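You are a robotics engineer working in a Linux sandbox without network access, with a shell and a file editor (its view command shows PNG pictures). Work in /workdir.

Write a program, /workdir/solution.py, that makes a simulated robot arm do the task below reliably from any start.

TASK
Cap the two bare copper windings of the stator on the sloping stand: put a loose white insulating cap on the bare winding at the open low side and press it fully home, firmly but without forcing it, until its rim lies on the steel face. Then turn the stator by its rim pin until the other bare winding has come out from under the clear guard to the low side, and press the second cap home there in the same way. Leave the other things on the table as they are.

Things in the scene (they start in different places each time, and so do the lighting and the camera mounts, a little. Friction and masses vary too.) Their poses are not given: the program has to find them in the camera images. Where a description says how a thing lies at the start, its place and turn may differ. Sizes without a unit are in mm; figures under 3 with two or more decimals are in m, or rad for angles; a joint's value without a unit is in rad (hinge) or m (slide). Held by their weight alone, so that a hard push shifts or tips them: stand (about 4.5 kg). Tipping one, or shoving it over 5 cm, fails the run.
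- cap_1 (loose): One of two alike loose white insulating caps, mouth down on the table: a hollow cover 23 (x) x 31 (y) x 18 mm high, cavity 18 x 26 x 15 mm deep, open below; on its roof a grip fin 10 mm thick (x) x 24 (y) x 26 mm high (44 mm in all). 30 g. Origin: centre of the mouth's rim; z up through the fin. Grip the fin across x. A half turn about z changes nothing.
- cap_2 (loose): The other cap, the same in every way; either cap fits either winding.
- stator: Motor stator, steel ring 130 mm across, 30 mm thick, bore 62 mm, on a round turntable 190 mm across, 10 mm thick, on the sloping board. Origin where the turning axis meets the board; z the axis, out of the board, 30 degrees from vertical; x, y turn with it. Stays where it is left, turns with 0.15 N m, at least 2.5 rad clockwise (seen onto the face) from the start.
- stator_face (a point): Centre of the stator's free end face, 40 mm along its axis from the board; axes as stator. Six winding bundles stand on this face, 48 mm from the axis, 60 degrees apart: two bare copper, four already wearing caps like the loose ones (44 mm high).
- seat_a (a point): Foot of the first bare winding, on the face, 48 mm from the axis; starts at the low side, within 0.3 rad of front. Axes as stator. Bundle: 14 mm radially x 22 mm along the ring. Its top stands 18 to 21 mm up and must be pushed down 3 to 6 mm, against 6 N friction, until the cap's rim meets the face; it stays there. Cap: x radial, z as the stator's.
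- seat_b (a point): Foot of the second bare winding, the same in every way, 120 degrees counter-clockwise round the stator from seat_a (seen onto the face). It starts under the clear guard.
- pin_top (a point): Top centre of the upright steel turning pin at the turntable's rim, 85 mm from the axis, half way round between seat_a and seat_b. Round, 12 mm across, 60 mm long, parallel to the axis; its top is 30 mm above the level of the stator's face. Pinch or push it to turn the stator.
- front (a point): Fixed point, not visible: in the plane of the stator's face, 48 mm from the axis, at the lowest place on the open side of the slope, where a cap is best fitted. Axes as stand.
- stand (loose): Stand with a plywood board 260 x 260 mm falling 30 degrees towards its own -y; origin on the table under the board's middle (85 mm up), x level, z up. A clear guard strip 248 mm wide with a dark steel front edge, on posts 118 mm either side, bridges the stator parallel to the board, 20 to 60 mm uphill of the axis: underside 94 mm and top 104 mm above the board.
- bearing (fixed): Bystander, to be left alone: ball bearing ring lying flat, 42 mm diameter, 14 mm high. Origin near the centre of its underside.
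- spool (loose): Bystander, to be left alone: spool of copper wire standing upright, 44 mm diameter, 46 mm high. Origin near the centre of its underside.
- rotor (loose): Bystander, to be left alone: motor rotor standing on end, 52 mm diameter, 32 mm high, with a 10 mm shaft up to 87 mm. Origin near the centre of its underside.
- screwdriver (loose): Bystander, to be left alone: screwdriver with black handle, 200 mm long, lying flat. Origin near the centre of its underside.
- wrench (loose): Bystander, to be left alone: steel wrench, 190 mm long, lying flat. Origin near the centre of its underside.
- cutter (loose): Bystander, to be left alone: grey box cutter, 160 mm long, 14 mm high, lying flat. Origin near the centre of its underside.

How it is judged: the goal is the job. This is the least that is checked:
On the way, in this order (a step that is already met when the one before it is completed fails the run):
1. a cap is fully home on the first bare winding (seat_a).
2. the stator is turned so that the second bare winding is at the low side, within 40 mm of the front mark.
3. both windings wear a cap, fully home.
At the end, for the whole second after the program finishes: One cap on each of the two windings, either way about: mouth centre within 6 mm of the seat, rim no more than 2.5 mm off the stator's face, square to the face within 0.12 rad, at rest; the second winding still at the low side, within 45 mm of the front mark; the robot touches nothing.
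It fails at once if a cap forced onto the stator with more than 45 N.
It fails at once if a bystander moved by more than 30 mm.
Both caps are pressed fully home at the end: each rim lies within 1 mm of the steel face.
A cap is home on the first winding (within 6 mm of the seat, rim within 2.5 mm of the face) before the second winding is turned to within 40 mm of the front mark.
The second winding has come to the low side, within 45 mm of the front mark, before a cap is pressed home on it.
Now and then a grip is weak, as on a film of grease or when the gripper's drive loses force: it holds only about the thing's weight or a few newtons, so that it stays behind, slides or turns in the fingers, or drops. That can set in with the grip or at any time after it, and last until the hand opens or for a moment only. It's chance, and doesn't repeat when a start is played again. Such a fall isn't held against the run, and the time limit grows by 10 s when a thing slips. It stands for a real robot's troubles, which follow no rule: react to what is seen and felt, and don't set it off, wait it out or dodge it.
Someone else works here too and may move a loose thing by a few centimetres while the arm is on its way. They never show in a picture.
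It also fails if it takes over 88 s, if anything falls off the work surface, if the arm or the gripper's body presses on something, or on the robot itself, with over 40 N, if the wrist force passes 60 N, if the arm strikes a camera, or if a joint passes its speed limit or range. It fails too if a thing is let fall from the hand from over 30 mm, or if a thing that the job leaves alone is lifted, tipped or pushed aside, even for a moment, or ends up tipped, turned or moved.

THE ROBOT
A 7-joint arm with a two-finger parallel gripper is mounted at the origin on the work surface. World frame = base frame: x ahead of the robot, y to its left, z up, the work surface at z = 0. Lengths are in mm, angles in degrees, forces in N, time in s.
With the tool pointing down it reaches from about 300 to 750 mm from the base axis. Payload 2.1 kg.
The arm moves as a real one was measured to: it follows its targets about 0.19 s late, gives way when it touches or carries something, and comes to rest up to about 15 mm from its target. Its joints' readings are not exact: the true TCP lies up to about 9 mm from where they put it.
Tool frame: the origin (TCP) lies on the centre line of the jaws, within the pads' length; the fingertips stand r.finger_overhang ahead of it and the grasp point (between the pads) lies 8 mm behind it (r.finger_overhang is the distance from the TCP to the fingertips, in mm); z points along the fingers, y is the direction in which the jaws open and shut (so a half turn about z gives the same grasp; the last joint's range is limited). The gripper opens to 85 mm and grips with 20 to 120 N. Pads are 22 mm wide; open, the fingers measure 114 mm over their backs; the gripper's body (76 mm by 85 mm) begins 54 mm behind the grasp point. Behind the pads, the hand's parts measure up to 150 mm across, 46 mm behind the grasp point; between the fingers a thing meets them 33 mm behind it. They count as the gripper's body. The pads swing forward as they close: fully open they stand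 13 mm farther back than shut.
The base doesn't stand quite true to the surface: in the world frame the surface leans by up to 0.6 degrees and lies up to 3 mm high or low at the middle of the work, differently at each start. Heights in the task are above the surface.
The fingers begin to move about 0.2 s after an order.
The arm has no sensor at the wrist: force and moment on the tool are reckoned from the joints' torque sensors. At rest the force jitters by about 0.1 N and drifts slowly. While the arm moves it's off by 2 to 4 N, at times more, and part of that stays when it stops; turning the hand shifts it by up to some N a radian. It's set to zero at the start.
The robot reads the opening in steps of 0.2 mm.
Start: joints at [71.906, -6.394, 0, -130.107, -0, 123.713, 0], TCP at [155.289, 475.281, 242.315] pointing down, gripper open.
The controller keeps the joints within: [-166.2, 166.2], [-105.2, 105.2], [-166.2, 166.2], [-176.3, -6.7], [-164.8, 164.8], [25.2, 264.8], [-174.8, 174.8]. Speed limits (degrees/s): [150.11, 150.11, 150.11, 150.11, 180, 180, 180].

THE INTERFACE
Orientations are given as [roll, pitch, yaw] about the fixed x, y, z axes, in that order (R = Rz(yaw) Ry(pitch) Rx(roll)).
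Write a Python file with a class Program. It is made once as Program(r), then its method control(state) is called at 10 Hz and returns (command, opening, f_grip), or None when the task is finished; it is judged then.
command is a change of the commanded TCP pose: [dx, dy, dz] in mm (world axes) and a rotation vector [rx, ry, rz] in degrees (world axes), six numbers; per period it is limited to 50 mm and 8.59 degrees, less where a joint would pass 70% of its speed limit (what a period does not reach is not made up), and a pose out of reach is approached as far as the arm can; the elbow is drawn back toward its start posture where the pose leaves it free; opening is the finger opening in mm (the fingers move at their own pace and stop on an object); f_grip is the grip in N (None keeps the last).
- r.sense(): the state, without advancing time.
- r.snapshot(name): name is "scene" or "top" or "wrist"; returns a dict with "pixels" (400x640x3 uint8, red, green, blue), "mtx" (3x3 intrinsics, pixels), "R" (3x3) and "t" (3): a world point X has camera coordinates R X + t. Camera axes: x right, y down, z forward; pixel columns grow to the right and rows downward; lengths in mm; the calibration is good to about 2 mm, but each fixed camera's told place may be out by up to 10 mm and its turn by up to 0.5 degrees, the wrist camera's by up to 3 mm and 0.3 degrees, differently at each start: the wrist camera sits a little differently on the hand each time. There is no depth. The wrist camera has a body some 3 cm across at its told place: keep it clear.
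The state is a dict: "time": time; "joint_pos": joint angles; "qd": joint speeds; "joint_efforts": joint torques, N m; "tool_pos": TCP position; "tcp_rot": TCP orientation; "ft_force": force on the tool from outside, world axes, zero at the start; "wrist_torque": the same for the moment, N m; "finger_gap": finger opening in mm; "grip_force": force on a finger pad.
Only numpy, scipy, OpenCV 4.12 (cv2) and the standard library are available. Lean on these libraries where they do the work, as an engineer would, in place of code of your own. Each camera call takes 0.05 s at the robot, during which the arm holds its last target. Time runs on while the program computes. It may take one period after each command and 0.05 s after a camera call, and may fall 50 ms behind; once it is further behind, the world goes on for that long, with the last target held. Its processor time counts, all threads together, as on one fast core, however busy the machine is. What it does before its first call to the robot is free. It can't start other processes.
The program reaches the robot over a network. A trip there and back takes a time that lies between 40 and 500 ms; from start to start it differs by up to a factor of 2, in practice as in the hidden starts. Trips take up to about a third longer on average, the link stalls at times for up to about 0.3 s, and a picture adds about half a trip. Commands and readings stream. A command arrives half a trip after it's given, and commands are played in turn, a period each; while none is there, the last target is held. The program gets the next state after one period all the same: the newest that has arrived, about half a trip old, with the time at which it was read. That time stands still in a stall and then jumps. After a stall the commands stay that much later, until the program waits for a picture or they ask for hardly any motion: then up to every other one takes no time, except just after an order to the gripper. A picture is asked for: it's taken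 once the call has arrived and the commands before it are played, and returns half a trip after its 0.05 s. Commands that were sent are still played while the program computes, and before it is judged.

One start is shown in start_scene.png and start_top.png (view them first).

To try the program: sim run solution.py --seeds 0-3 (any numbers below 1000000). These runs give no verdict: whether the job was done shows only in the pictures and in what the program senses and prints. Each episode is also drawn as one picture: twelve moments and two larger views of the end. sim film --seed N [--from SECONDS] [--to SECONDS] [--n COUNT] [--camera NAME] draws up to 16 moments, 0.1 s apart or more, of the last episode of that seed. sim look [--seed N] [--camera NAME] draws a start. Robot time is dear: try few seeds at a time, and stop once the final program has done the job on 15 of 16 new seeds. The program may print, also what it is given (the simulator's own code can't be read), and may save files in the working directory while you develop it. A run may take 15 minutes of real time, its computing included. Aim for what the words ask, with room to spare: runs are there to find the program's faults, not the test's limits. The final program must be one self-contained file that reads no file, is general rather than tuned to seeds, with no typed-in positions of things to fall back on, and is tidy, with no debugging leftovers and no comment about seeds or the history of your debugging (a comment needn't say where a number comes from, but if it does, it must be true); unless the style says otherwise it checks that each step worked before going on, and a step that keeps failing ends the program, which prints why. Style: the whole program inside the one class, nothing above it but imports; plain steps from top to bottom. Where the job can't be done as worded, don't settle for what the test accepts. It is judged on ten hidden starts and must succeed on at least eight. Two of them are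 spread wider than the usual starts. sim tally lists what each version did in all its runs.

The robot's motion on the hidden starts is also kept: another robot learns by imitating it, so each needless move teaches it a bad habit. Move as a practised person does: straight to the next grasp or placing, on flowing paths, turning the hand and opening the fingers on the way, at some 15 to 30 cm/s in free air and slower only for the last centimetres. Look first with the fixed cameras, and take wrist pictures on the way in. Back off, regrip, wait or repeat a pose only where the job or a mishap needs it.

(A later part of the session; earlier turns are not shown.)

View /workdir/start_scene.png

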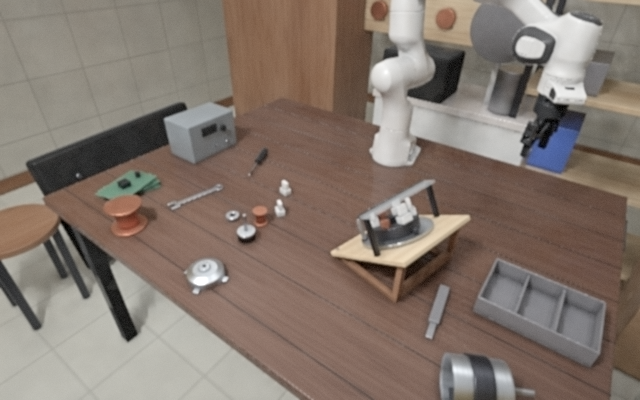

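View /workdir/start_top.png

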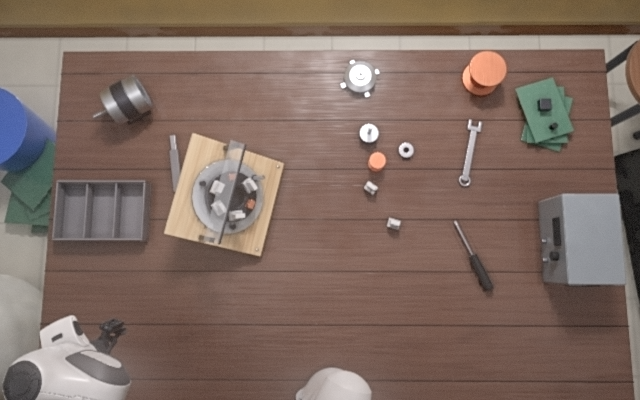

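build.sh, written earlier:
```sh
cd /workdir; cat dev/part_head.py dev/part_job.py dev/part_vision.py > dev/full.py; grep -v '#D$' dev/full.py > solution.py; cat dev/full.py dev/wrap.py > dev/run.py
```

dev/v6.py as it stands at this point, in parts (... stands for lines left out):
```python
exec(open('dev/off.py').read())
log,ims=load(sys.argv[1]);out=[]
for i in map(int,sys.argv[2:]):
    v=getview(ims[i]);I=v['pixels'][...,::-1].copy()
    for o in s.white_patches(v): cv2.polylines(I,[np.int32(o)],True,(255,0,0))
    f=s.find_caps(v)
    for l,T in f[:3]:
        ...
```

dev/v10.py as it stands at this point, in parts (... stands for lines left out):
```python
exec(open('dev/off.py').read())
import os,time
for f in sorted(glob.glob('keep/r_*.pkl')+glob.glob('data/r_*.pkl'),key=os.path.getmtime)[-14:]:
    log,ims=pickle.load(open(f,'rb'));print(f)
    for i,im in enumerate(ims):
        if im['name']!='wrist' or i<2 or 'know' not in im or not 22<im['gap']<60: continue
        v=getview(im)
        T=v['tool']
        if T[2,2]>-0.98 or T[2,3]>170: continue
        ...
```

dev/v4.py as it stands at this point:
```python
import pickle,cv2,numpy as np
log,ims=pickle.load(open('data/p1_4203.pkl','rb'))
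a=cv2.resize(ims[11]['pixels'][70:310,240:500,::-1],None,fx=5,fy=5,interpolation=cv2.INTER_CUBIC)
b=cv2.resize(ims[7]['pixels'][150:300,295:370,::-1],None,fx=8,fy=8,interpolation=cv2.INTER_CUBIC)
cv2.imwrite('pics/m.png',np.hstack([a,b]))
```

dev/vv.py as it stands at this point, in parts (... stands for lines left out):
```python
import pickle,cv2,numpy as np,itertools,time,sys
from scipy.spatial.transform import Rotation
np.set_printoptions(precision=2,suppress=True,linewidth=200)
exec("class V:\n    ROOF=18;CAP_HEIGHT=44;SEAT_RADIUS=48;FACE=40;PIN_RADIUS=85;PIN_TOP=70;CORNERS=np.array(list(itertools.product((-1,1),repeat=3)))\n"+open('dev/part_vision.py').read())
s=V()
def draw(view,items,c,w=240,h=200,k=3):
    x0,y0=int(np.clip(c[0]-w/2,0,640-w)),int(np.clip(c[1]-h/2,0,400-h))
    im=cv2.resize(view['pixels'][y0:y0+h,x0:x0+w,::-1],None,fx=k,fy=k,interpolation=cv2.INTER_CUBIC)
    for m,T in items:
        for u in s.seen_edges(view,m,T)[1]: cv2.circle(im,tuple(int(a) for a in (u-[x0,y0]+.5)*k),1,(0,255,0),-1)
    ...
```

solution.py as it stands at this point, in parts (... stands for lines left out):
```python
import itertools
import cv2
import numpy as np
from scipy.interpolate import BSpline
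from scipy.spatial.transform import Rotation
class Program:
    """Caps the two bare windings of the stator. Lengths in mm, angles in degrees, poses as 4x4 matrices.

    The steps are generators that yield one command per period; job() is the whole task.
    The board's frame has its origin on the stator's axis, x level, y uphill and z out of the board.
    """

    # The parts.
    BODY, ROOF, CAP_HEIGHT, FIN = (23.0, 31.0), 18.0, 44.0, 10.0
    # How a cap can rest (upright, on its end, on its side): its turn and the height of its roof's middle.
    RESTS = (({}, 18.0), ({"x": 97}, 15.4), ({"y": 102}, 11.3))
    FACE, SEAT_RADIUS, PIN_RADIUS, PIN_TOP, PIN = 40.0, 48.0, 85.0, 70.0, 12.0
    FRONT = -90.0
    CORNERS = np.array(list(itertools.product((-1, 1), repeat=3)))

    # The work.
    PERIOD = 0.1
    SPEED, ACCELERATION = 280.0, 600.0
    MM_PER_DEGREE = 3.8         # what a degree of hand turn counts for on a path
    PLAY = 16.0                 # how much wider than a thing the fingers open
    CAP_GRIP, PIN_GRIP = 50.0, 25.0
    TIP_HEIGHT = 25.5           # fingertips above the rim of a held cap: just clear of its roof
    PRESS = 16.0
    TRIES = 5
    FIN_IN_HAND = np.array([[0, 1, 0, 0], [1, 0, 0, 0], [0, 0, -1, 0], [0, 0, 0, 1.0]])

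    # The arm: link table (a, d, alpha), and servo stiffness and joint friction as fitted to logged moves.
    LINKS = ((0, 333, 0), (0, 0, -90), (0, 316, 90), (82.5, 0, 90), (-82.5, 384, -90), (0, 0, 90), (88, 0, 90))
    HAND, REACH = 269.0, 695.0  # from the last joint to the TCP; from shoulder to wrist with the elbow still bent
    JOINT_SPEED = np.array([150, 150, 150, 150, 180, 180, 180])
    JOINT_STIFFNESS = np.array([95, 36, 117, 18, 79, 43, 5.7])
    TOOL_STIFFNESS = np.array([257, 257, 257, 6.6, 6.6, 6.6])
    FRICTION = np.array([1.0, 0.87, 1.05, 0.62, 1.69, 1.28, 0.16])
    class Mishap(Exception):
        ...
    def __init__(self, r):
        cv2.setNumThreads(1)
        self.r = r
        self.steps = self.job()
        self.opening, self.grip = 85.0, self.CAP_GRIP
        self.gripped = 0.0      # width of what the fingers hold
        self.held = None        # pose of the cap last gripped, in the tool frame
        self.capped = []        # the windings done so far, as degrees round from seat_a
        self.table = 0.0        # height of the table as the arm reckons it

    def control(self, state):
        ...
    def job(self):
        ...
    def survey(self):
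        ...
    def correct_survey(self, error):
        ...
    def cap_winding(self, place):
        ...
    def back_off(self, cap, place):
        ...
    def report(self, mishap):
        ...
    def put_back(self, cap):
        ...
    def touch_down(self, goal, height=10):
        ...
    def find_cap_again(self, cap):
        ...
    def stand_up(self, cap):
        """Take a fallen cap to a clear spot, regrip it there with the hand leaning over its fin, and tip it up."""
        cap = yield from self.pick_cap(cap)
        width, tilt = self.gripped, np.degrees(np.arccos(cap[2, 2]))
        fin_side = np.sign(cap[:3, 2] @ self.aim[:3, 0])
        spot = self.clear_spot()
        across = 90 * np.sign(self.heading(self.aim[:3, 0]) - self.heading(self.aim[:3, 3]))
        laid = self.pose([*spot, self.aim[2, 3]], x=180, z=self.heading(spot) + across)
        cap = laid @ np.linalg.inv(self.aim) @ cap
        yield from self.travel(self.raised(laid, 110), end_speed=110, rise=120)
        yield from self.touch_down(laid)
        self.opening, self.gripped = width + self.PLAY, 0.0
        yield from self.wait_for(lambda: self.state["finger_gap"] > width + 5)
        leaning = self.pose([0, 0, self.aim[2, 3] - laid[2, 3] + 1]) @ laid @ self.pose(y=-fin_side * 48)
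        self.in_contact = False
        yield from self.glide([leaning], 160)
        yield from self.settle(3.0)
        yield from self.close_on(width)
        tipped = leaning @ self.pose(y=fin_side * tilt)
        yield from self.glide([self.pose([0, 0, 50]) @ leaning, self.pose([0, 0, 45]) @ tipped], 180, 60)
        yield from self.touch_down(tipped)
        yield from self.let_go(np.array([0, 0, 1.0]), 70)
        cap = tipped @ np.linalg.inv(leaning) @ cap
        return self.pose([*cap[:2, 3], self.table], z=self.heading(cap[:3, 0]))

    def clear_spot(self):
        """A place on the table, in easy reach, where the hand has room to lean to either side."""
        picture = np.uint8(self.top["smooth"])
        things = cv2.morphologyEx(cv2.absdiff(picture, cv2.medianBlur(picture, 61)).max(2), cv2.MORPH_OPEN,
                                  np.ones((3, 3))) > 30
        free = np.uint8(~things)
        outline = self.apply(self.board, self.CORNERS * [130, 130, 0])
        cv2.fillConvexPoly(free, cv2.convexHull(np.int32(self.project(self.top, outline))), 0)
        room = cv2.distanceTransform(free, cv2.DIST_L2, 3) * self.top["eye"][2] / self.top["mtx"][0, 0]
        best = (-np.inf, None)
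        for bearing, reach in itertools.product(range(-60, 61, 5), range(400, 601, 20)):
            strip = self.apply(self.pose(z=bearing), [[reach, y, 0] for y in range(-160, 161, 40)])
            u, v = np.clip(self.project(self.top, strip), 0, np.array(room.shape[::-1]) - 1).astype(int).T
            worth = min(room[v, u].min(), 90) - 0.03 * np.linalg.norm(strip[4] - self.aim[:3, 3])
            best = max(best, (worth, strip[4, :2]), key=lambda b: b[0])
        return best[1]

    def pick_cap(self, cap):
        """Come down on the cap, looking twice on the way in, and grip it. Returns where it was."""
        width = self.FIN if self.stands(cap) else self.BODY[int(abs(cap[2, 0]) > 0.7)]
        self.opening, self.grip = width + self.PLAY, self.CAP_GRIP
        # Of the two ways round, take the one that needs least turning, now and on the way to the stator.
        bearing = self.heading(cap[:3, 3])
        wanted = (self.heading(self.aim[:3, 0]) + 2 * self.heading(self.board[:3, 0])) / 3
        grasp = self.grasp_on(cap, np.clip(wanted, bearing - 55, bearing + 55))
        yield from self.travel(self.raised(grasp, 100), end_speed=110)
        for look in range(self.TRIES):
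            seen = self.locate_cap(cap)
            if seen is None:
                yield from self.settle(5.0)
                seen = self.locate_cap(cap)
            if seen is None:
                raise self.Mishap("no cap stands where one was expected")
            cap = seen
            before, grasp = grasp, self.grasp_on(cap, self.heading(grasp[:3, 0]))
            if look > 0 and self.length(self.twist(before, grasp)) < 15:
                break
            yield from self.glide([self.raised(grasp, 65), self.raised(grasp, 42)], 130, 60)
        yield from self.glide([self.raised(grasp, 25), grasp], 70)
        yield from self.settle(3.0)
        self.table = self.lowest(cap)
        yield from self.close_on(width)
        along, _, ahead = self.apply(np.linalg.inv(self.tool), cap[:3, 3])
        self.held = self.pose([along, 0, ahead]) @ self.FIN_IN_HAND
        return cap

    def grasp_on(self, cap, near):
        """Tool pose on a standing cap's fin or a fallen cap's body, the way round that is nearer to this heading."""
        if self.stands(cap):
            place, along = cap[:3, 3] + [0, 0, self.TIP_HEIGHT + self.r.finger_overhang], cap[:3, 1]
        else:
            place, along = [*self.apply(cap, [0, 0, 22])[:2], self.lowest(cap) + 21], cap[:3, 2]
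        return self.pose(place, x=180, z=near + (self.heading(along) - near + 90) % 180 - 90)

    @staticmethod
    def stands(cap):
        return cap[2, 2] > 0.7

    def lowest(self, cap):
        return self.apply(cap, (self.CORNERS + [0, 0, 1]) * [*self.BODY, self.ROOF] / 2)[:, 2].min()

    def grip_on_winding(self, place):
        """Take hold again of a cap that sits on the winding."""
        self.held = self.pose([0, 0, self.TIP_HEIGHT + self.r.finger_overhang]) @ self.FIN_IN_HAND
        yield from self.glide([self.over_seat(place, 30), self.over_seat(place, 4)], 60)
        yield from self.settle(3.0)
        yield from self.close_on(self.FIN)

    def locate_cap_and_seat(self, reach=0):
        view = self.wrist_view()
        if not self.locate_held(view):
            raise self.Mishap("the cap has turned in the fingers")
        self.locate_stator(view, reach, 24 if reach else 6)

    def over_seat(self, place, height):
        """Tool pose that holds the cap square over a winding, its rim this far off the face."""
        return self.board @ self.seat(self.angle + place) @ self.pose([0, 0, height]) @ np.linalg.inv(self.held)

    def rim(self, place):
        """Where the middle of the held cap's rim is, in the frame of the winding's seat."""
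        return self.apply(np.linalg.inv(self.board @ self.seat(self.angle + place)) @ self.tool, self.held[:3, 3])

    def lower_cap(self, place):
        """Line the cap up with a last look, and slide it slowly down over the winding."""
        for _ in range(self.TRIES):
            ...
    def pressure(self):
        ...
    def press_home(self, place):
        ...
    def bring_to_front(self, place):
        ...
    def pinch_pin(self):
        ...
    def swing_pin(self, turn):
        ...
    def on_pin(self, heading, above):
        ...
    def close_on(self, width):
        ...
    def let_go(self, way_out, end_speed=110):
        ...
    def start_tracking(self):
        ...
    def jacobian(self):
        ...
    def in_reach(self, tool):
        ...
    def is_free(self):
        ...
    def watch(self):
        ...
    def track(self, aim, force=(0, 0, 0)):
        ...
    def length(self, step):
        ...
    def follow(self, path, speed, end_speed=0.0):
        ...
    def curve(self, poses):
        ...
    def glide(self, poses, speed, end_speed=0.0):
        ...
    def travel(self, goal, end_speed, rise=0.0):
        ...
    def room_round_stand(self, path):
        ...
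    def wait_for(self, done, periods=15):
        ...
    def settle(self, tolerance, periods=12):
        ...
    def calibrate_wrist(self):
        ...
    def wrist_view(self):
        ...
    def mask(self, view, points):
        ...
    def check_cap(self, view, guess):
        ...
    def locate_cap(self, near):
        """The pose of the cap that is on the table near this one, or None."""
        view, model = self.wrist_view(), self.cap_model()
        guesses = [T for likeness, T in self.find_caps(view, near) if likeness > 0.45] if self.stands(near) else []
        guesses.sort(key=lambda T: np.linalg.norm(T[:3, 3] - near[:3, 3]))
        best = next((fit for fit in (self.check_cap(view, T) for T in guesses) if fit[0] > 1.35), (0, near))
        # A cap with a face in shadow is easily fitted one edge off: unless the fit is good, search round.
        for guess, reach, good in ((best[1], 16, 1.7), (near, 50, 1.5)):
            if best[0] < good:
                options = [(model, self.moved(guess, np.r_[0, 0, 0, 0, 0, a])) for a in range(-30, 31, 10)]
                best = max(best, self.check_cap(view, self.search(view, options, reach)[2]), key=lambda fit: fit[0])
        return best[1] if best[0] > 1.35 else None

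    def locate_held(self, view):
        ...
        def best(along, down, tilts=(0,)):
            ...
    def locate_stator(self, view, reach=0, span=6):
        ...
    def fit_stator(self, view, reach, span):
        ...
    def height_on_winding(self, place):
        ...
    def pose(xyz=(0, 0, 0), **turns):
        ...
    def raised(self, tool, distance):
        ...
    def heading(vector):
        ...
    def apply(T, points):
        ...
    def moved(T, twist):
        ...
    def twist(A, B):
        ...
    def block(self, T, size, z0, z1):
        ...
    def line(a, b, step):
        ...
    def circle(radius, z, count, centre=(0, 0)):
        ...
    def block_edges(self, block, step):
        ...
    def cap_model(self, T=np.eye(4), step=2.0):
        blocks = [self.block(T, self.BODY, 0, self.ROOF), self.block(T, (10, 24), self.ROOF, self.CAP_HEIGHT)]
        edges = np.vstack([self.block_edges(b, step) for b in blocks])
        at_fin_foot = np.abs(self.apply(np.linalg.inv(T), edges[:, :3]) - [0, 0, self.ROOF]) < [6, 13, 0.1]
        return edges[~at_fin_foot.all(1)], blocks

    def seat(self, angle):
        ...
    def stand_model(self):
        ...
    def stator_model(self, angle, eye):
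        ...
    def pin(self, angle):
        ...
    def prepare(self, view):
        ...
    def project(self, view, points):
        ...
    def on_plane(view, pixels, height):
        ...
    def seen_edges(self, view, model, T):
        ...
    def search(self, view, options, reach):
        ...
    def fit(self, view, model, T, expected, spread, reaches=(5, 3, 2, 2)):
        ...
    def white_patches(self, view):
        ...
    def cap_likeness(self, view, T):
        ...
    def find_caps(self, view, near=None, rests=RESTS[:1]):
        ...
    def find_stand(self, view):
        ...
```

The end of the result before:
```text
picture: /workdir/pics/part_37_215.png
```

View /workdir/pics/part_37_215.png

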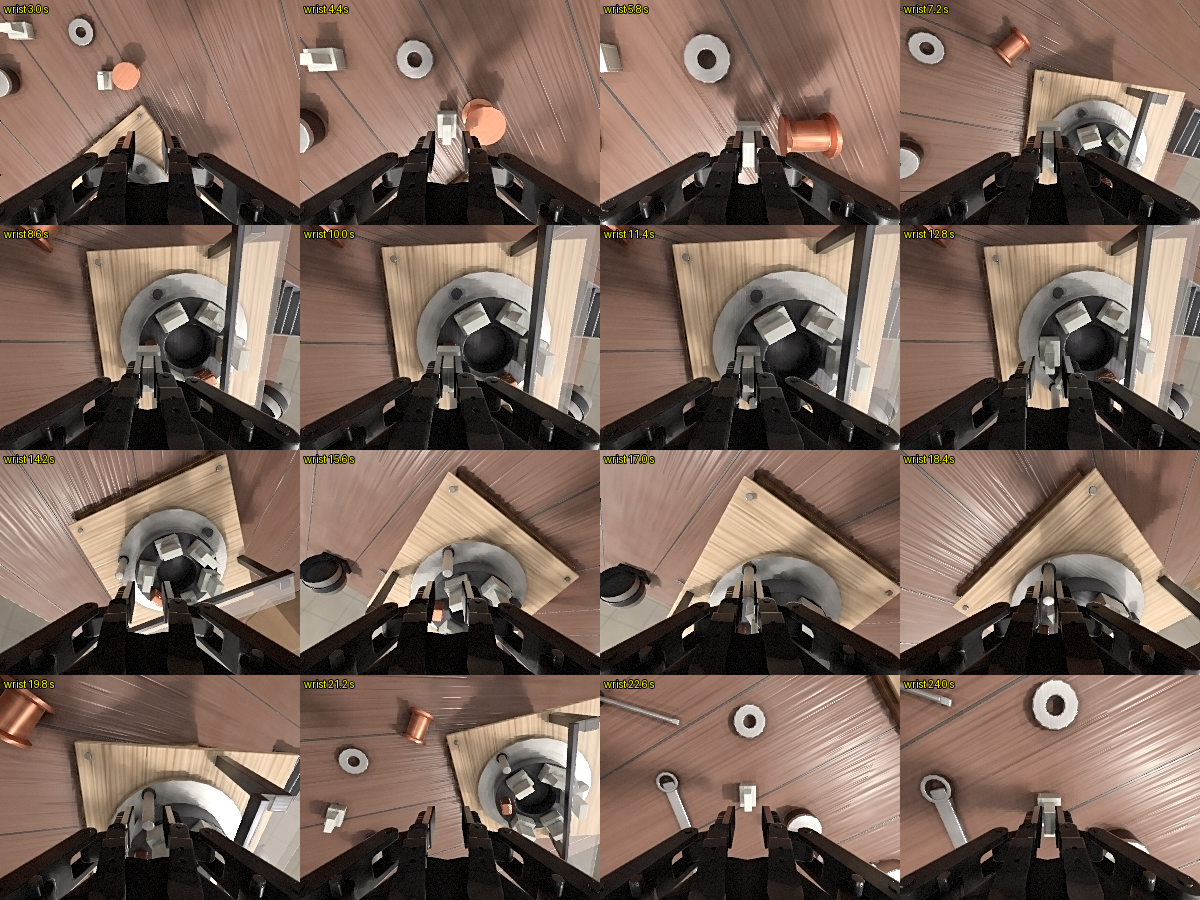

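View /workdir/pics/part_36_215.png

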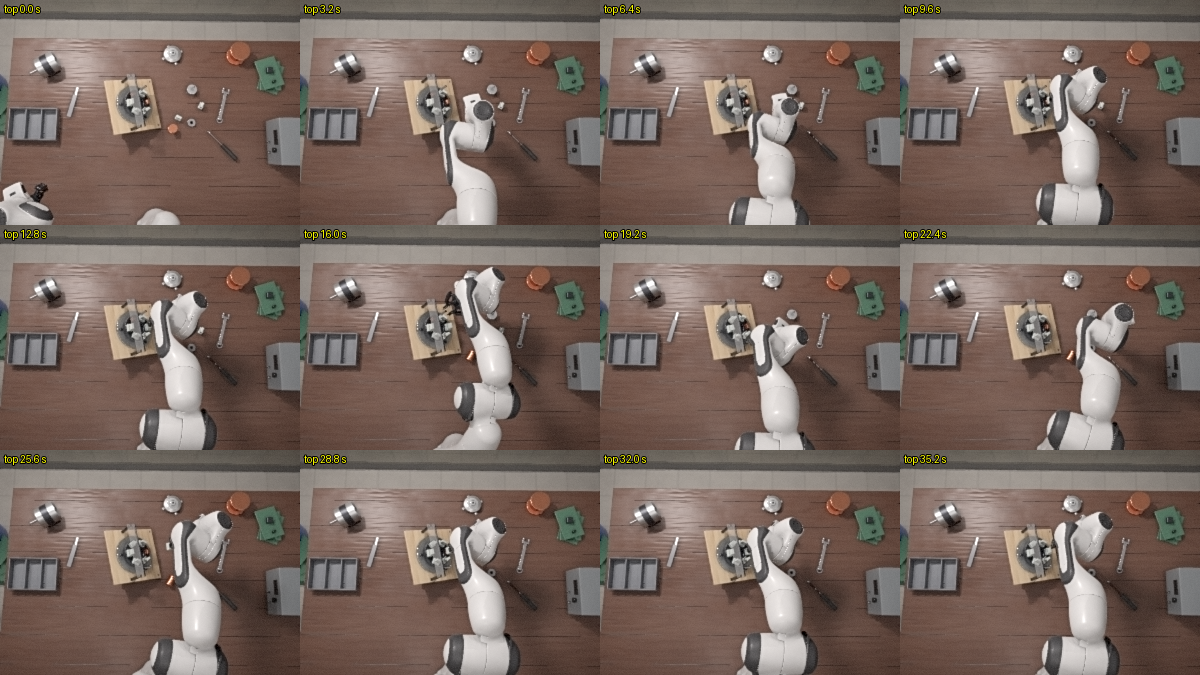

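```bash
cd /workdir && cp solution.py dev/solution_v22.py && sim tally solution.py | tail -3; cat > dev/v16.py <<'E'
exec(open('dev/off.py').read())
import os,io,contextlib,time,itertools
seen=set();tiles=[]
def neigh(view,cap):
    out=[]
    for radius,height in ((22,46),(26,32)):
        model=s.circle(radius,0,48),[]
        spots=[s.pose(cap[:3,3]+[x,y,height]) for x,y in itertools.product((-60,-30,0,30,60),repeat=2)]
        sc,i,T=s.search(view,[(model,T) for T in spots],30)
        level=s.pose(s.on_plane(view,[s.project(view,T[:3,3])],spots[0][2,3])[0])
        T,sh=s.fit(view,model,level,level,[30,30,2,.1,.1,.1])
        out.append((sc,sh,len(s.seen_edges(view,model,T)[0]),T,model))
    return out
for f in sorted(glob.glob('data/r_*.pkl')+glob.glob('keep/r_*.pkl'),key=os.path.getmtime)[::-1]:
    log,ims=pickle.load(open(f,'rb'));tag=int(ims[0]['t'][0]*1000)%100000
    if tag in seen or 'know' not in ims[0] or len(ims)<8: continue
    seen.add(tag)
    for i,im in enumerate(ims):
        if im['name']!='wrist' or i<2 or not 22<im['gap']<60: continue
        v=getview(im);T=v['tool']
        if T[2,2]>-0.98 or not 125<T[2,3]<170: continue
        with contextlib.redirect_stdout(io.StringIO()): c=s.locate_cap(s.pose([*T[:2,3],s.table],z=s.heading(T[:3,1])))
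        if c is None: continue
        t=time.process_time();o=neigh(v,c);t=time.process_time()-t;I=v['pixels'][...,::-1].copy()
        for k,(sc,sh,n,T,m) in enumerate(o):
            col=((0,255,0),(255,255,0))[k]
            for u in s.seen_edges(v,m,T)[1]: cv2.circle(I,(int(u[0]),int(u[1])),1,col,-1)
            cv2.putText(I,'%.2f %.2f %d d%.0f z%.0f'%(sc,sh,n,np.linalg.norm((T-c)[:2,3]),(T-c)[2,3]),(110,300+30*k),0,.9,col,2)
        tiles.append(cv2.resize(I[:340,100:540],None,fx=.65,fy=.65,interpolation=cv2.INTER_AREA))
print(len(tiles),t)
tiles+=[tiles[0]*0]*6
cv2.imwrite('pics/m.png',np.vstack([np.hstack(tiles[k:k+6]) for k in range(0,min(36,len(tiles)-6),6)]))
E
OMP_NUM_THREADS=1 python3 dev/v16.py
```

View /workdir/pics/m.png

```text
version 20, dev/inj_203.py: 1 runs, on seeds 203; peak wrist force 22 N, highest fall 0 mm, largest shift of a thing to be left alone 0 mm
version 21, dev/inj_203.py: 1 runs, on seeds 203; peak wrist force 21 N, highest fall 0 mm, largest shift of a thing to be left alone 0 mm
version 22, solution.py as it stands: 16 runs, on seeds 210-225; peak wrist force 22 N, highest fall 0 mm, largest shift of a thing to be left alone 44 mm
37 0.05373054300000035
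```

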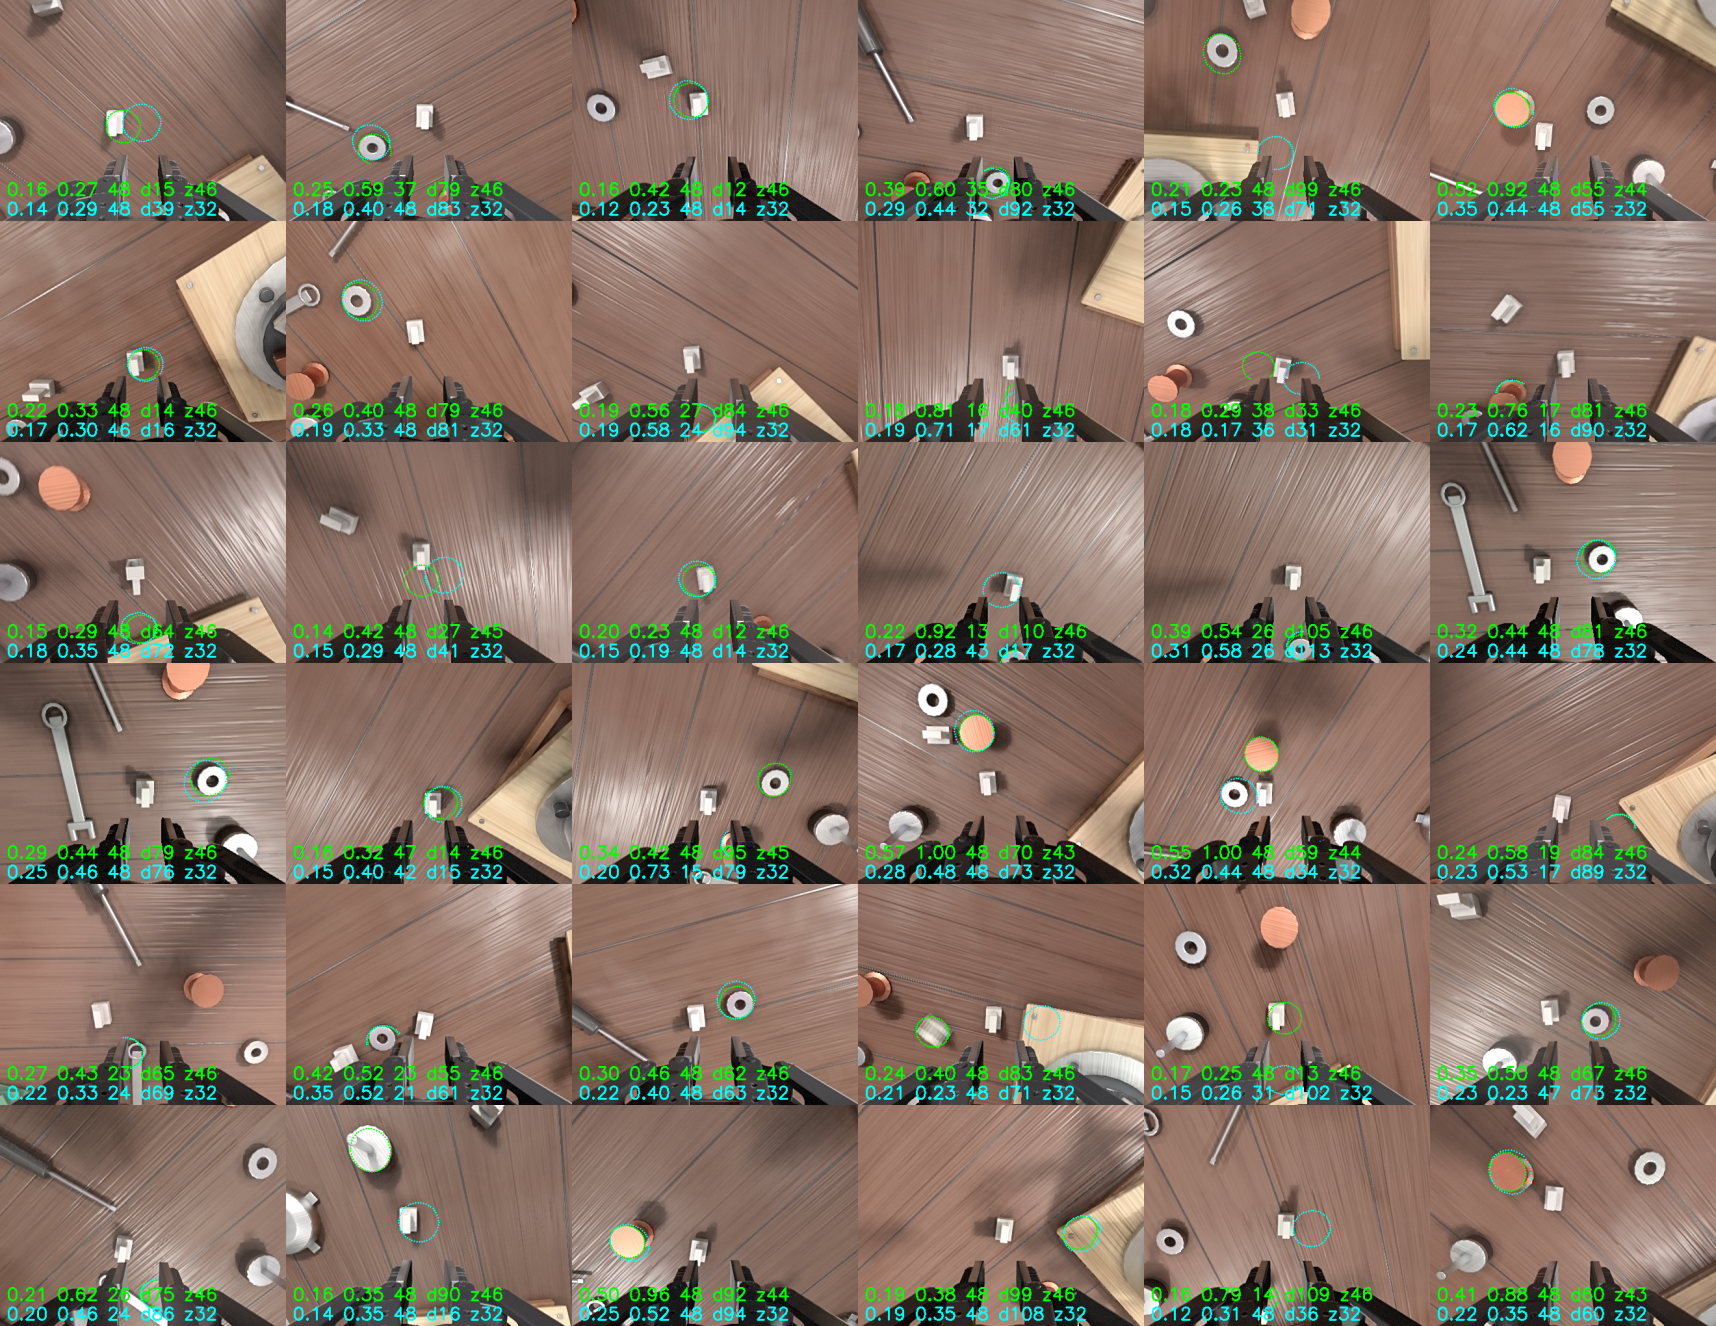

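```bash
cd /workdir && sed -e 's/(-60,-30,0,30,60)/range(-150,151,30)/' -e 's/((22,46),(26,32))/((26,32),)/' dev/v16.py > dev/v17.py && OMP_NUM_THREADS=1 python3 dev/v17.py
```

View /workdir/pics/m.png

```text
37 0.10231568100000032
```

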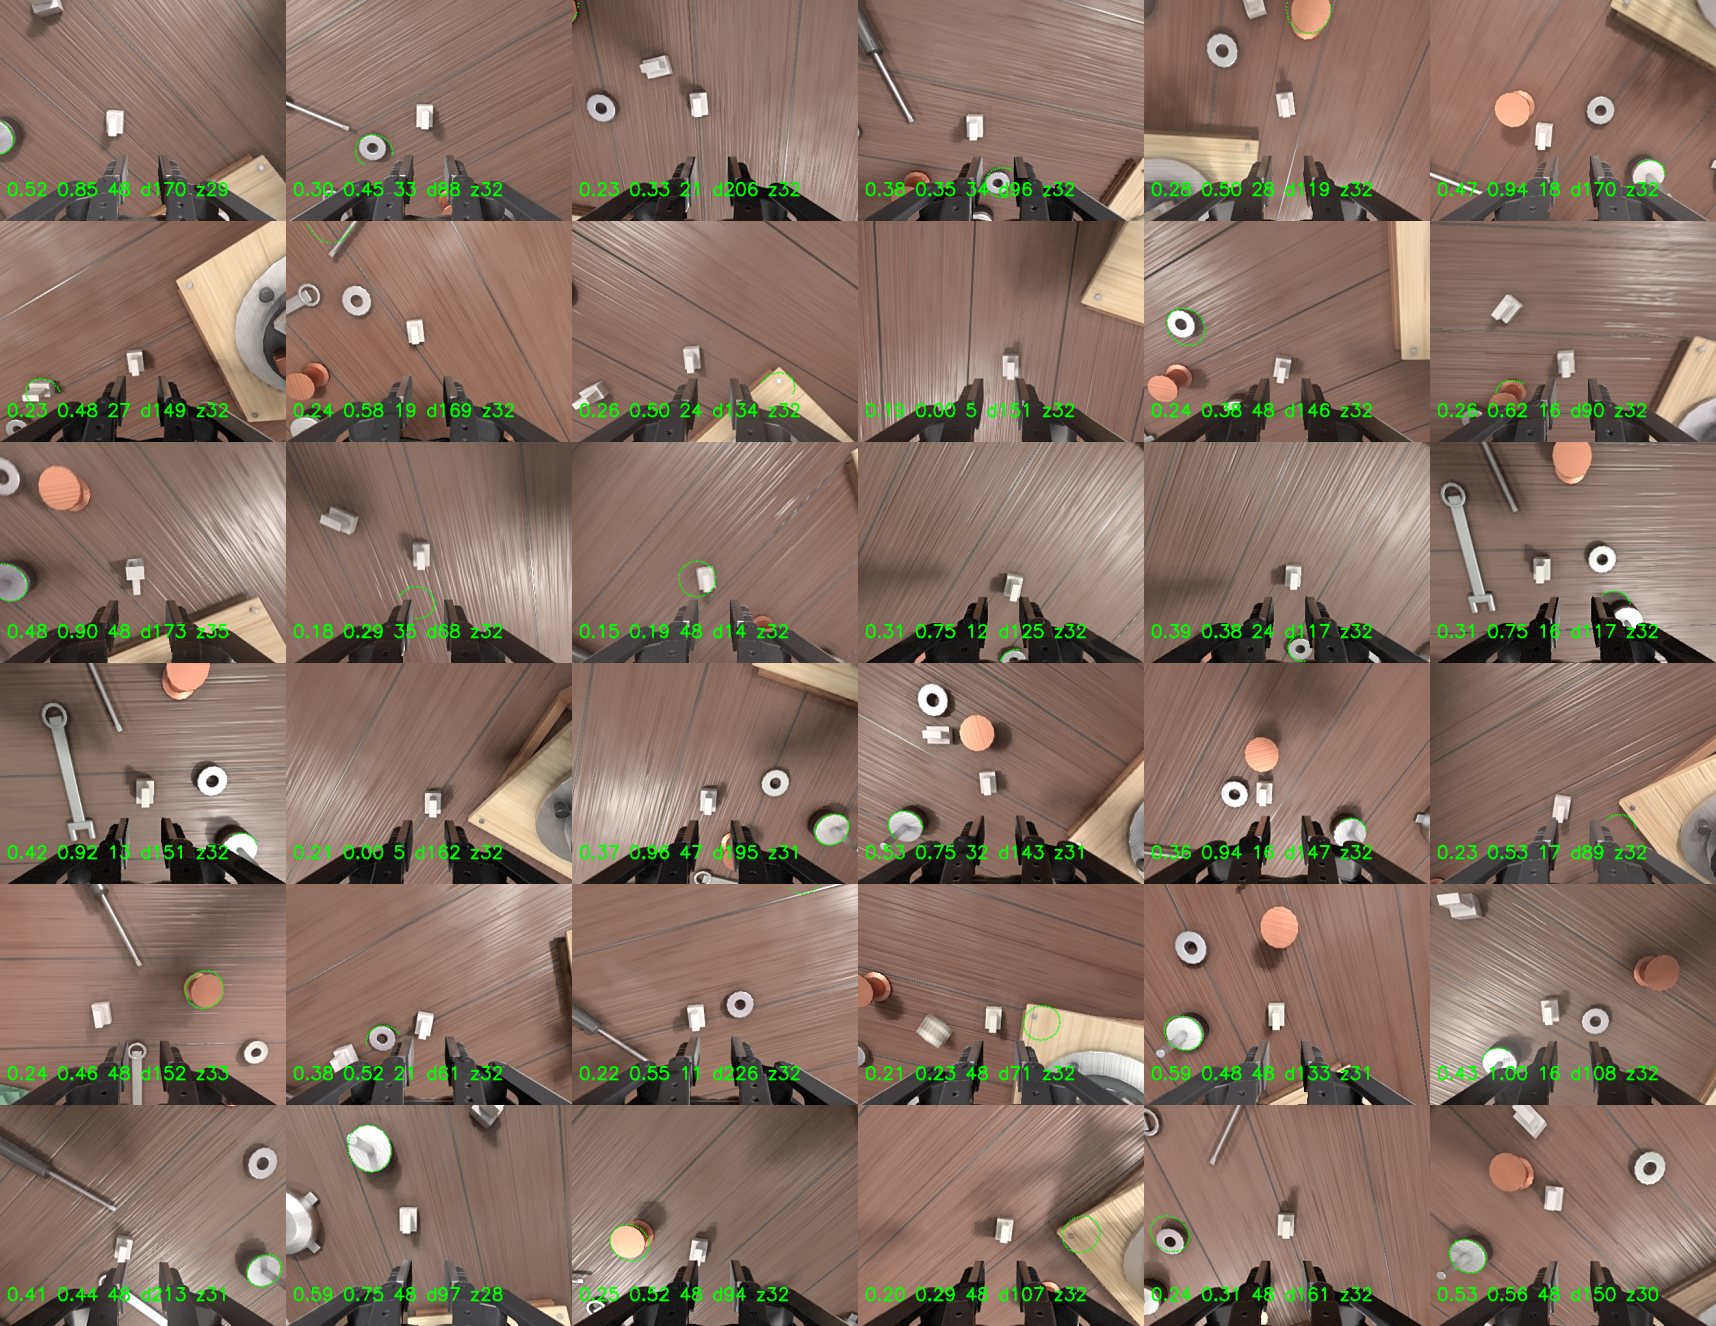

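```bash
cd /workdir && python3 - <<'E'
p='dev/part_job.py';t=open(p).read()
def rep(a,b):
    global t
    assert t.count(a)==1,a
    t=t.replace(a,b)
old=t[t.index("    def pick_cap(self, cap):"):t.index("    def grasp_on(self")]
rep(old,'''    def pick_cap(self, cap):
        """Come down on the cap, looking twice on the way in, and grip it. Returns where it was."""
        # Of the two ways round, take the one that needs least turning, now and on the way to the stator.
        bearing = self.heading(cap[:3, 3])
        wanted = (self.heading(self.aim[:3, 0]) + 2 * self.heading(self.board[:3, 0])) / 3
        heading = self.heading(self.grasp_on(cap, np.clip(wanted, bearing - 55, bearing + 55))[:3, 0])
        grasp, width, self.opening, room = self.choose_grasp(cap, heading)
        self.grip = self.CAP_GRIP
        yield from self.travel(self.raised(grasp, 100), end_speed=110)
        for look in range(self.TRIES):
            seen = self.locate_cap(cap)
            if seen is None:
                yield from self.settle(5.0)
                seen = self.locate_cap(cap)
            if seen is None:
                raise self.Mishap("no cap stands where one was expected")
            cap, before = seen, grasp
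            grasp, width, self.opening, room = self.choose_grasp(cap, heading)
            if look > 0 and self.length(self.twist(before, grasp)) < 15:
                break
            yield from self.glide([self.raised(grasp, 65), self.raised(grasp, 42)], 130, 60)
        if room < self.TIGHT:
            yield from self.glide([self.raised(grasp, 36), self.raised(grasp, 28)], 40)
            yield from self.settle(1.5)
        yield from self.glide([self.raised(grasp, 25), grasp], 30 if room < self.TIGHT else 70)
        yield from self.settle(3.0)
        self.table = self.lowest(cap)
        yield from self.close_on(width)
        in_hand = np.linalg.inv(self.tool) @ cap
        self.held = self.pose(in_hand[:3, 3] * [1, 0, 1]) @ self.FIN_IN_HAND
        if room < self.TIGHT:
            yield from self.glide([self.raised(grasp, 50)], 60, 60)
        if width == self.FIN_LENGTH:
            yield from self.set_aside(grasp)
            return (yield from self.pick_cap(self.last_laid @ in_hand))
        return cap

    def choose_grasp(self, cap, heading):
        """The plainest grasp that keeps the fingers off the spool and the rotor: as usual, with less play,
        toward one end of the fin, or on the fin's two ends. Returns the tool's pose, the width gripped,
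        the opening and the room that is left."""
        grasp = self.grasp_on(cap, heading)
        if not self.stands(cap):
            width = self.BODY[int(abs(cap[2, 0]) > 0.7)]
            return grasp, width, width + self.PLAY, np.inf
        crosswise = grasp @ self.pose(z=90 * np.sign(heading - self.heading(cap[:3, 3])))
        options = [(grasp, self.FIN, self.FIN + self.PLAY)]
        options += [(T @ self.pose([shift, 0, 0]), width, width + 9)
                    for T, width in ((grasp, self.FIN), (crosswise, self.FIN_LENGTH)) for shift in (0, -6, 6)]
        options = [(T, width, opening, self.finger_room(T, opening)) for T, width, opening in options]
        return max(options, key=lambda option: min(option[3], 4))

    def finger_room(self, grasp, opening):
        """The least distance between the hand at this grasp and the tall things seen so far."""
        room = np.inf
        for name, foot in self.tall.items():
            x, y, _ = np.abs(self.apply(np.linalg.inv(grasp), foot))
            for radius, height in self.TALL[name]:
                half_width, thickness = (np.interp(height - self.TIP_HEIGHT, self.FINGER[0], f) for f in self.FINGER[1:])
                room = min(room, np.hypot(max(x - half_width, 0), max(y - opening / 2 - thickness, 0)) - radius)
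        return room

''')
rep('''        if width == self.FIN_LENGTH:
            yield from self.set_aside(grasp)
            return (yield from self.pick_cap(self.last_laid @ in_hand))
        return cap
''','''        if width != self.FIN_LENGTH:
            return cap
        # A cap that could only be taken by its fin's ends is put down in the open and gripped afresh.
        laid = self.pose([*self.clear_spot(40) - grasp[:2, 3], 0]) @ grasp
        yield from self.travel(self.raised(laid, 80), end_speed=110, rise=60)
        yield from self.touch_down(laid)
        yield from self.let_go(np.array([0, 0, 1.0]))
        return (yield from self.pick_cap(laid @ in_hand))
''')
rep("spot = self.clear_spot()","spot = self.clear_spot(160)")
rep('''    def clear_spot(self):
        """A place on the table, in easy reach, where the hand has room to lean to either side."""''','''    def clear_spot(self, span):
        """A place on the table, near and in easy reach, with room for the hand this far to either side."""''')
rep("for y in range(-160, 161, 40)])","for y in np.linspace(-span, span, 9)])")
rep('''        return best[1] if best[0] > 1.35 else None
''','''        self.locate_tall(view, best[1])
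        return best[1] if best[0] > 1.35 else None

    def locate_tall(self, view, cap):
        """Note where the spool and the rotor stand, if their round tops are seen near this cap."""
        for name, ((radius, height), *_) in self.TALL.items():
            model, top = (self.circle(radius, 0, 48), []), self.lowest(cap) + height
            spots = [self.pose([*cap[:2, 3] + step, top]) for step in itertools.product(range(-60, 61, 30), repeat=2)]
            score, _, T = self.search(view, [(model, T) for T in spots], 30)
            T = self.pose(self.on_plane(view, [self.project(view, T[:3, 3])], top)[0])
            T, share = self.fit(view, model, T, T, [30, 30, 3, 0.1, 0.1, 0.1])
            if score > 0.35 and score + share > 1.02:
                self.tall[name] = T[:3, 3]
''')
open(p,'w').write(t)
p='dev/part_head.py';t=open(p).read()
rep("    BODY, ROOF, CAP_HEIGHT, FIN = (23.0, 31.0), 18.0, 44.0, 10.0\n","    BODY, ROOF, CAP_HEIGHT, FIN, FIN_LENGTH = (23.0, 31.0), 18.0, 44.0, 10.0, 24.0\n")
rep('''    FRONT = -90.0
''','''    FRONT = -90.0
    TALL = {"spool": ((22, 46),), "rotor": ((26, 32), (5, 87))}     # as upright cylinders: radius, height
    FINGER = ((0, 20, 36, 51, 62), (11, 11, 14, 19, 19), (8, 10, 15, 33, 38))   # from the tip, half width, thickness
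''')
rep('''    PRESS = 16.0
''','''    TIGHT = 12.0                # with less room than this beside the fingers, a cap is picked with more care
    PRESS = 16.0
''')
rep('''        self.table = 0.0 ''','''        self.tall = {}          # where the bystanders that are taller than the fingertips have been seen
        self.table = 0.0 ''')
open(p,'w').write(t)
p='dev/part_vision.py';t=open(p).read()
rep('''        blocks = [self.block(T, self.BODY, 0, self.ROOF), self.block(T, (10, 24), self.ROOF, self.CAP_HEIGHT)]
''','''        blocks = [self.block(T, self.BODY, 0, self.ROOF),
                  self.block(T, (self.FIN, self.FIN_LENGTH), self.ROOF, self.CAP_HEIGHT)]
''')
open(p,'w').write(t)
E
python3 - <<'E'
p='/workdir/dev/part_job.py';t=open(p).read()
t=t.replace('''            if look > 0 and self.length(self.twist(before, grasp)) < 15:''','''            print("grasp", width, self.opening, round(room, 1), {k: (v - cap[:3, 3]).round() for k, v in self.tall.items()})  #D
            if look > 0 and self.length(self.twist(before, grasp)) < 15:''')
t=t.replace('''                half_width, thickness = (np.interp(height - self.TIP_HEIGHT, self.FINGER[0], f) for f in self.FINGER[1:])
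''','''                from_tip, *sizes = self.FINGER
                half_width, thickness = (np.interp(height - self.TIP_HEIGHT, from_tip, size) for size in sizes)
''')
open(p,'w').write(t)
E
sh dev/build.sh; awk 'length>120{print FNR": "length}' solution.py; sim run dev/run.py --seeds 215 2>&1 | cut -c1-220; sim tally | tail -2
```

```text
seed 215: ran (45.99 s, 0.17 s of it while the program computed)
  peaks (forces smoothed over 0.04 s; joint_speed as a share of its limit): {'wrist_N': 23.59, 'joint_speed': 0.4}; upsets: ['cap_1 was moved 25 mm at 2.7 s']
  printed:
    calib [ 0.4 -0.4 -1.3] 0.97
    cap 3.2 0.83 0.83 [ 506.  -100.9    1.4] [0. 0. 1.]
    cap 3.2 0.83 0.83 [ 505.9 -100.9    1.5] [0. 0. 1.]
    grasp 24.0 33.0 8.1 {'spool': array([-40.,  13.,  41.])}
    cap 6.1 0.83 0.83 [505.4 -98.5  -2.3] [-0.  0.  1.]
    cap 6.1 0.83 0.83 [505.3 -98.6  -2. ] [-0.01  0.01  1.  ]
    grasp 24.0 33.0 7.7 {'spool': array([-40.,  11.,  44.])}
    cap 14.7 0.89 0.93 [ 327.  -229.9    1.7] [-0.  0.  1.]
    grasp 10.0 26.0 161.1 {'spool': array([138., 143.,  40.])}
    cap 15.4 0.83 0.82 [ 327.  -228.9    1.1] [0. 0. 1.]
    cap 15.4 0.83 0.87 [ 327.  -229.     1.2] [0.   0.01 1.  ]
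    grasp 10.0 26.0 160.2 {'spool': array([138., 142.,  40.])}
    held 8.3 0.1 D 0.2 [0.75 0.   0.  ] [-0.5  0.  -2.7] [ 0.3  0.  36.2]
    stator 19.4 0.88 [  3.1 -13.   -8.2  -1.    0.2   0.4] -92.5 1.5
    held 6.6 0.1 D 1.3 [0.25 0.   0.  ] [-0.8  0.  -2.2] [ 1.1  0.  36.2]
    stator 20.0 0.85 [-0.3  0.5  0.3 -0.1  0.   0.1] -92.3 0.1
    cross [ 2.4  1.3 19.5  5.4] F>9mm 5.7
    press 22.4 end [ 2.6  1.2 13.5] F 23.7 push 12.5
    held 9.0 0.4 D -0.9 [0. 0. 0.] [-0.8  0.  -1.7] [ 1.3  0.  36.2]
    At 22.8 s the cap caught on the winding.
    held 6.6 0.2 D 1.3 [-0.25  0.    0.  ] [-1.   0.  -2.2] [ 1.3  0.  36.2]
    stator 23.7 0.79 [-0.   0.  -0.1  0.   0.1  0. ] -92.4 -0.1
    cross [ 0.8 -0.7 18.6  0.1] F>9mm 0.7
    press 26.0 end [ 0.3 -0.9  0.2] F 20.9 push 15.0
    stator 27.2 0.81 [-0.2  0.3  1.  -0.1 -0.1  0.1] -92.2 0.2
    home? [ 1.9 -0.3  0.1] 0.74
    stator 29.5 0.8 [ 1.   0.3 -2.   0.2  0.3  0.1] -92.2 -0.0
    stator 34.6 0.82 [-2.   0.5  2.8 -0.2 -0.1 -0.5] -209.8 0.3
    cap 36.2 0.91 0.86 [ 583.2 -236.6    1.9] [-0.01 -0.    1.  ]
    grasp 10.0 26.0 149.4 {'spool': array([-118.,  149.,   39.])}
    cap 36.8 0.91 0.85 [ 5.831e+02 -2.358e+02  1.000e-01] [-0.01 -0.    1.  ]
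    grasp 10.0 26.0 148.5 {'spool': array([-118.,  148.,   41.])}
    held 8.0 0.7 D -0.3 [-1.  0.  0.] [0.  0.  2.5] [-2.3  0.  35.5]
    stator 40.1 0.77 [ 1.7 -1.7 -2.3  0.1 -0.2  0.3] -210.4 -0.6
    held 7.4 0.8 D -0.1 [0. 0. 0.] [1.  0.  2.5] [-3.3  0.  35.5]
    stator 40.6 0.76 [-0.4  0.5  1.1 -0.1 -0.2 -0. ] -210.1 0.4
    cross [ 1.  -0.7 19.8  1. ] F>9mm 1.0
    press 43.3 end [-0.5 -2.7  0.7] F 19.9 push 15.7
    stator 44.5 0.74 [-0.2  0.3  0.2 -0.1 -0.1  0. ] -210.2 -0.1
    home? [ 1.9 -1.8  0.1] 0.83
    Both caps are home.
    tag 37755
seed 215 drawn, picture: /workdir/pics/film_71_215.png
1 run
version 23, dev/run.py: 1 runs, on seeds 215; peak wrist force 24 N, highest fall 0 mm, largest shift of a thing to be left alone 0 mm
The program as it stands hasn't run.
```

```bash
cd /workdir && sim film --seed 215 --from 3 --to 17 --n 16 --camera wrist; python3 - <<'E'
p='/workdir/dev/part_job.py';t=open(p).read()
a='''            if look > 0 and self.length(self.twist(before, grasp)) < 15:
                break
            yield from self.glide([self.raised(grasp, 65), self.raised(grasp, 42)], 130, 60)
'''
assert a in t
t=t.replace(a,'''            change = self.length(self.twist(before, grasp))
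            if look > 0 and change < 15:
                break
            yield from self.glide([self.raised(grasp, 65), self.raised(grasp, 42)], np.clip(change, 130, 240), 60)
''')
open(p,'w').write(t)
E
sh dev/build.sh; sim run dev/run.py --seeds 213,222 2>&1 | cut -c1-200 | grep -v -e held -e stator; sim tally | tail -2
```

View /workdir/pics/part_38_215.png

```text
picture: /workdir/pics/part_38_215.png
seed 213: ran (31.06 s, 0.14 s of it while the program computed)
  peaks (forces smoothed over 0.04 s; joint_speed as a share of its limit): {'wrist_N': 19.68, 'joint_speed': 0.43}
  printed:
    calib [ 1.8 -0.7 -2.6] 0.97
    cap 4.0 0.79 0.9 [ 684.5 -166.3    1.4] [-0. -0.  1.]
    cap 4.0 0.79 0.9 [ 684.4 -166.3    1.7] [-0. -0.  1.]
    grasp 10.0 26.0 15.4 {'spool': array([28., 59., 47.]), 'rotor': array([38., 64., 30.])}
    cap 4.7 0.76 0.84 [ 684.  -165.     1.1] [-0. -0.  1.]
    cap 4.7 0.76 0.84 [ 684.  -165.     1.2] [-0. -0.  1.]
    grasp 10.0 26.0 13.5 {'spool': array([27., 59., 46.]), 'rotor': array([38., 62., 31.])}
    cross [-0.5 -0.2 17.5  0.5] F>9mm 0.9
    press 10.9 end [ 0.8 -0.7  0.7] F 19.1 push 15.7
    home? [2.  0.3 0.1] 0.87
    cap 21.2 0.84 0.96 [ 673.2 -222.9   -0.9] [-0. -0.  1.]
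    grasp 10.0 26.0 70.1 {'spool': array([ 38., 116.,  48.]), 'rotor': array([ 49., 120.,  33.])}
    cap 21.9 0.82 0.86 [ 673.3 -221.8   -1.2] [-0. -0.  1.]
    cap 21.9 0.82 0.86 [ 673.3 -221.9   -1.4] [-0. -0.  1.]
    grasp 10.0 26.0 69.1 {'spool': array([ 38., 115.,  49.]), 'rotor': array([ 49., 119.,  34.])}
    cross [ 0.9  0.4 19.4 -1.5] F>9mm -0.5
    press 28.5 end [ 0.3 -2.6 -3.4] F 18.6 push 17.1
    home? [ 2.1 -0.8 -1.6] 0.77
    Both caps are home.
    tag 34987
seed 222: ran (32.12 s, 0.12 s of it while the program computed)
  peaks (forces smoothed over 0.04 s; joint_speed as a share of its limit): {'wrist_N': 17.59, 'joint_speed': 0.42}; upsets: ['cap_1 was moved 31 mm at 3.7 s']
  printed:
    calib [ 2.6 -2.3 -3.6] 0.92
    cap 3.8 0.92 0.69 [ 683.3 -170.7   -3.5] [-0.   -0.01  1.  ]
    cap 3.8 0.92 0.71 [ 683.3 -170.6   -4.7] [-0.   -0.01  1.  ]
    grasp 10.0 26.0 24.0 {'rotor': array([47., 59., 27.])}
    cap 4.5 0.9 0.83 [ 6.823e+02 -1.705e+02 -2.000e-01] [-0. -0.  1.]
    grasp 10.0 26.0 16.4 {'rotor': array([45., 58., 31.]), 'spool': array([44., 46., 46.])}
    cross [ 0.3 -0.1 18.1  0.7] F>9mm 1.7
    press 11.3 end [0.6 0.7 1.6] F 15.9 push 12.5
    home? [ 2.   0.8 -0.5] 0.79
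    cap 22.3 0.9 0.91 [ 394.1 -274.9    2.6] [-0.  0.  1.]
    grasp 10.0 26.0 330.4 {'rotor': array([333., 162.,  29.]), 'spool': array([332., 151.,  43.])}
    cap 22.9 0.83 0.85 [ 394.3 -273.5    0.9] [-0.  0.  1.]
    cap 22.9 0.83 0.86 [ 394.3 -273.5    0.9] [-0.  0.  1.]
    grasp 10.0 26.0 329.5 {'rotor': array([333., 161.,  30.]), 'spool': array([332., 149.,  45.])}
    cross [ 0.5 -0.7 18.9  0.5] F>9mm 1.0
    press 29.4 end [ 1.1 -0.6  1.2] F 17.2 push 12.5
    home? [ 2.1  0.5 -0. ] 0.81
    Both caps are home.
    tag 96442
seed 213 drawn, picture: /workdir/pics/film_73_213.png
seed 222 drawn, picture: /workdir/pics/film_73_222.png
2 run
version 24, dev/run.py: 2 runs, on seeds 213,222; peak wrist force 20 N, highest fall 0 mm, largest shift of a thing to be left alone 0 mm
The program as it stands hasn't run.
```

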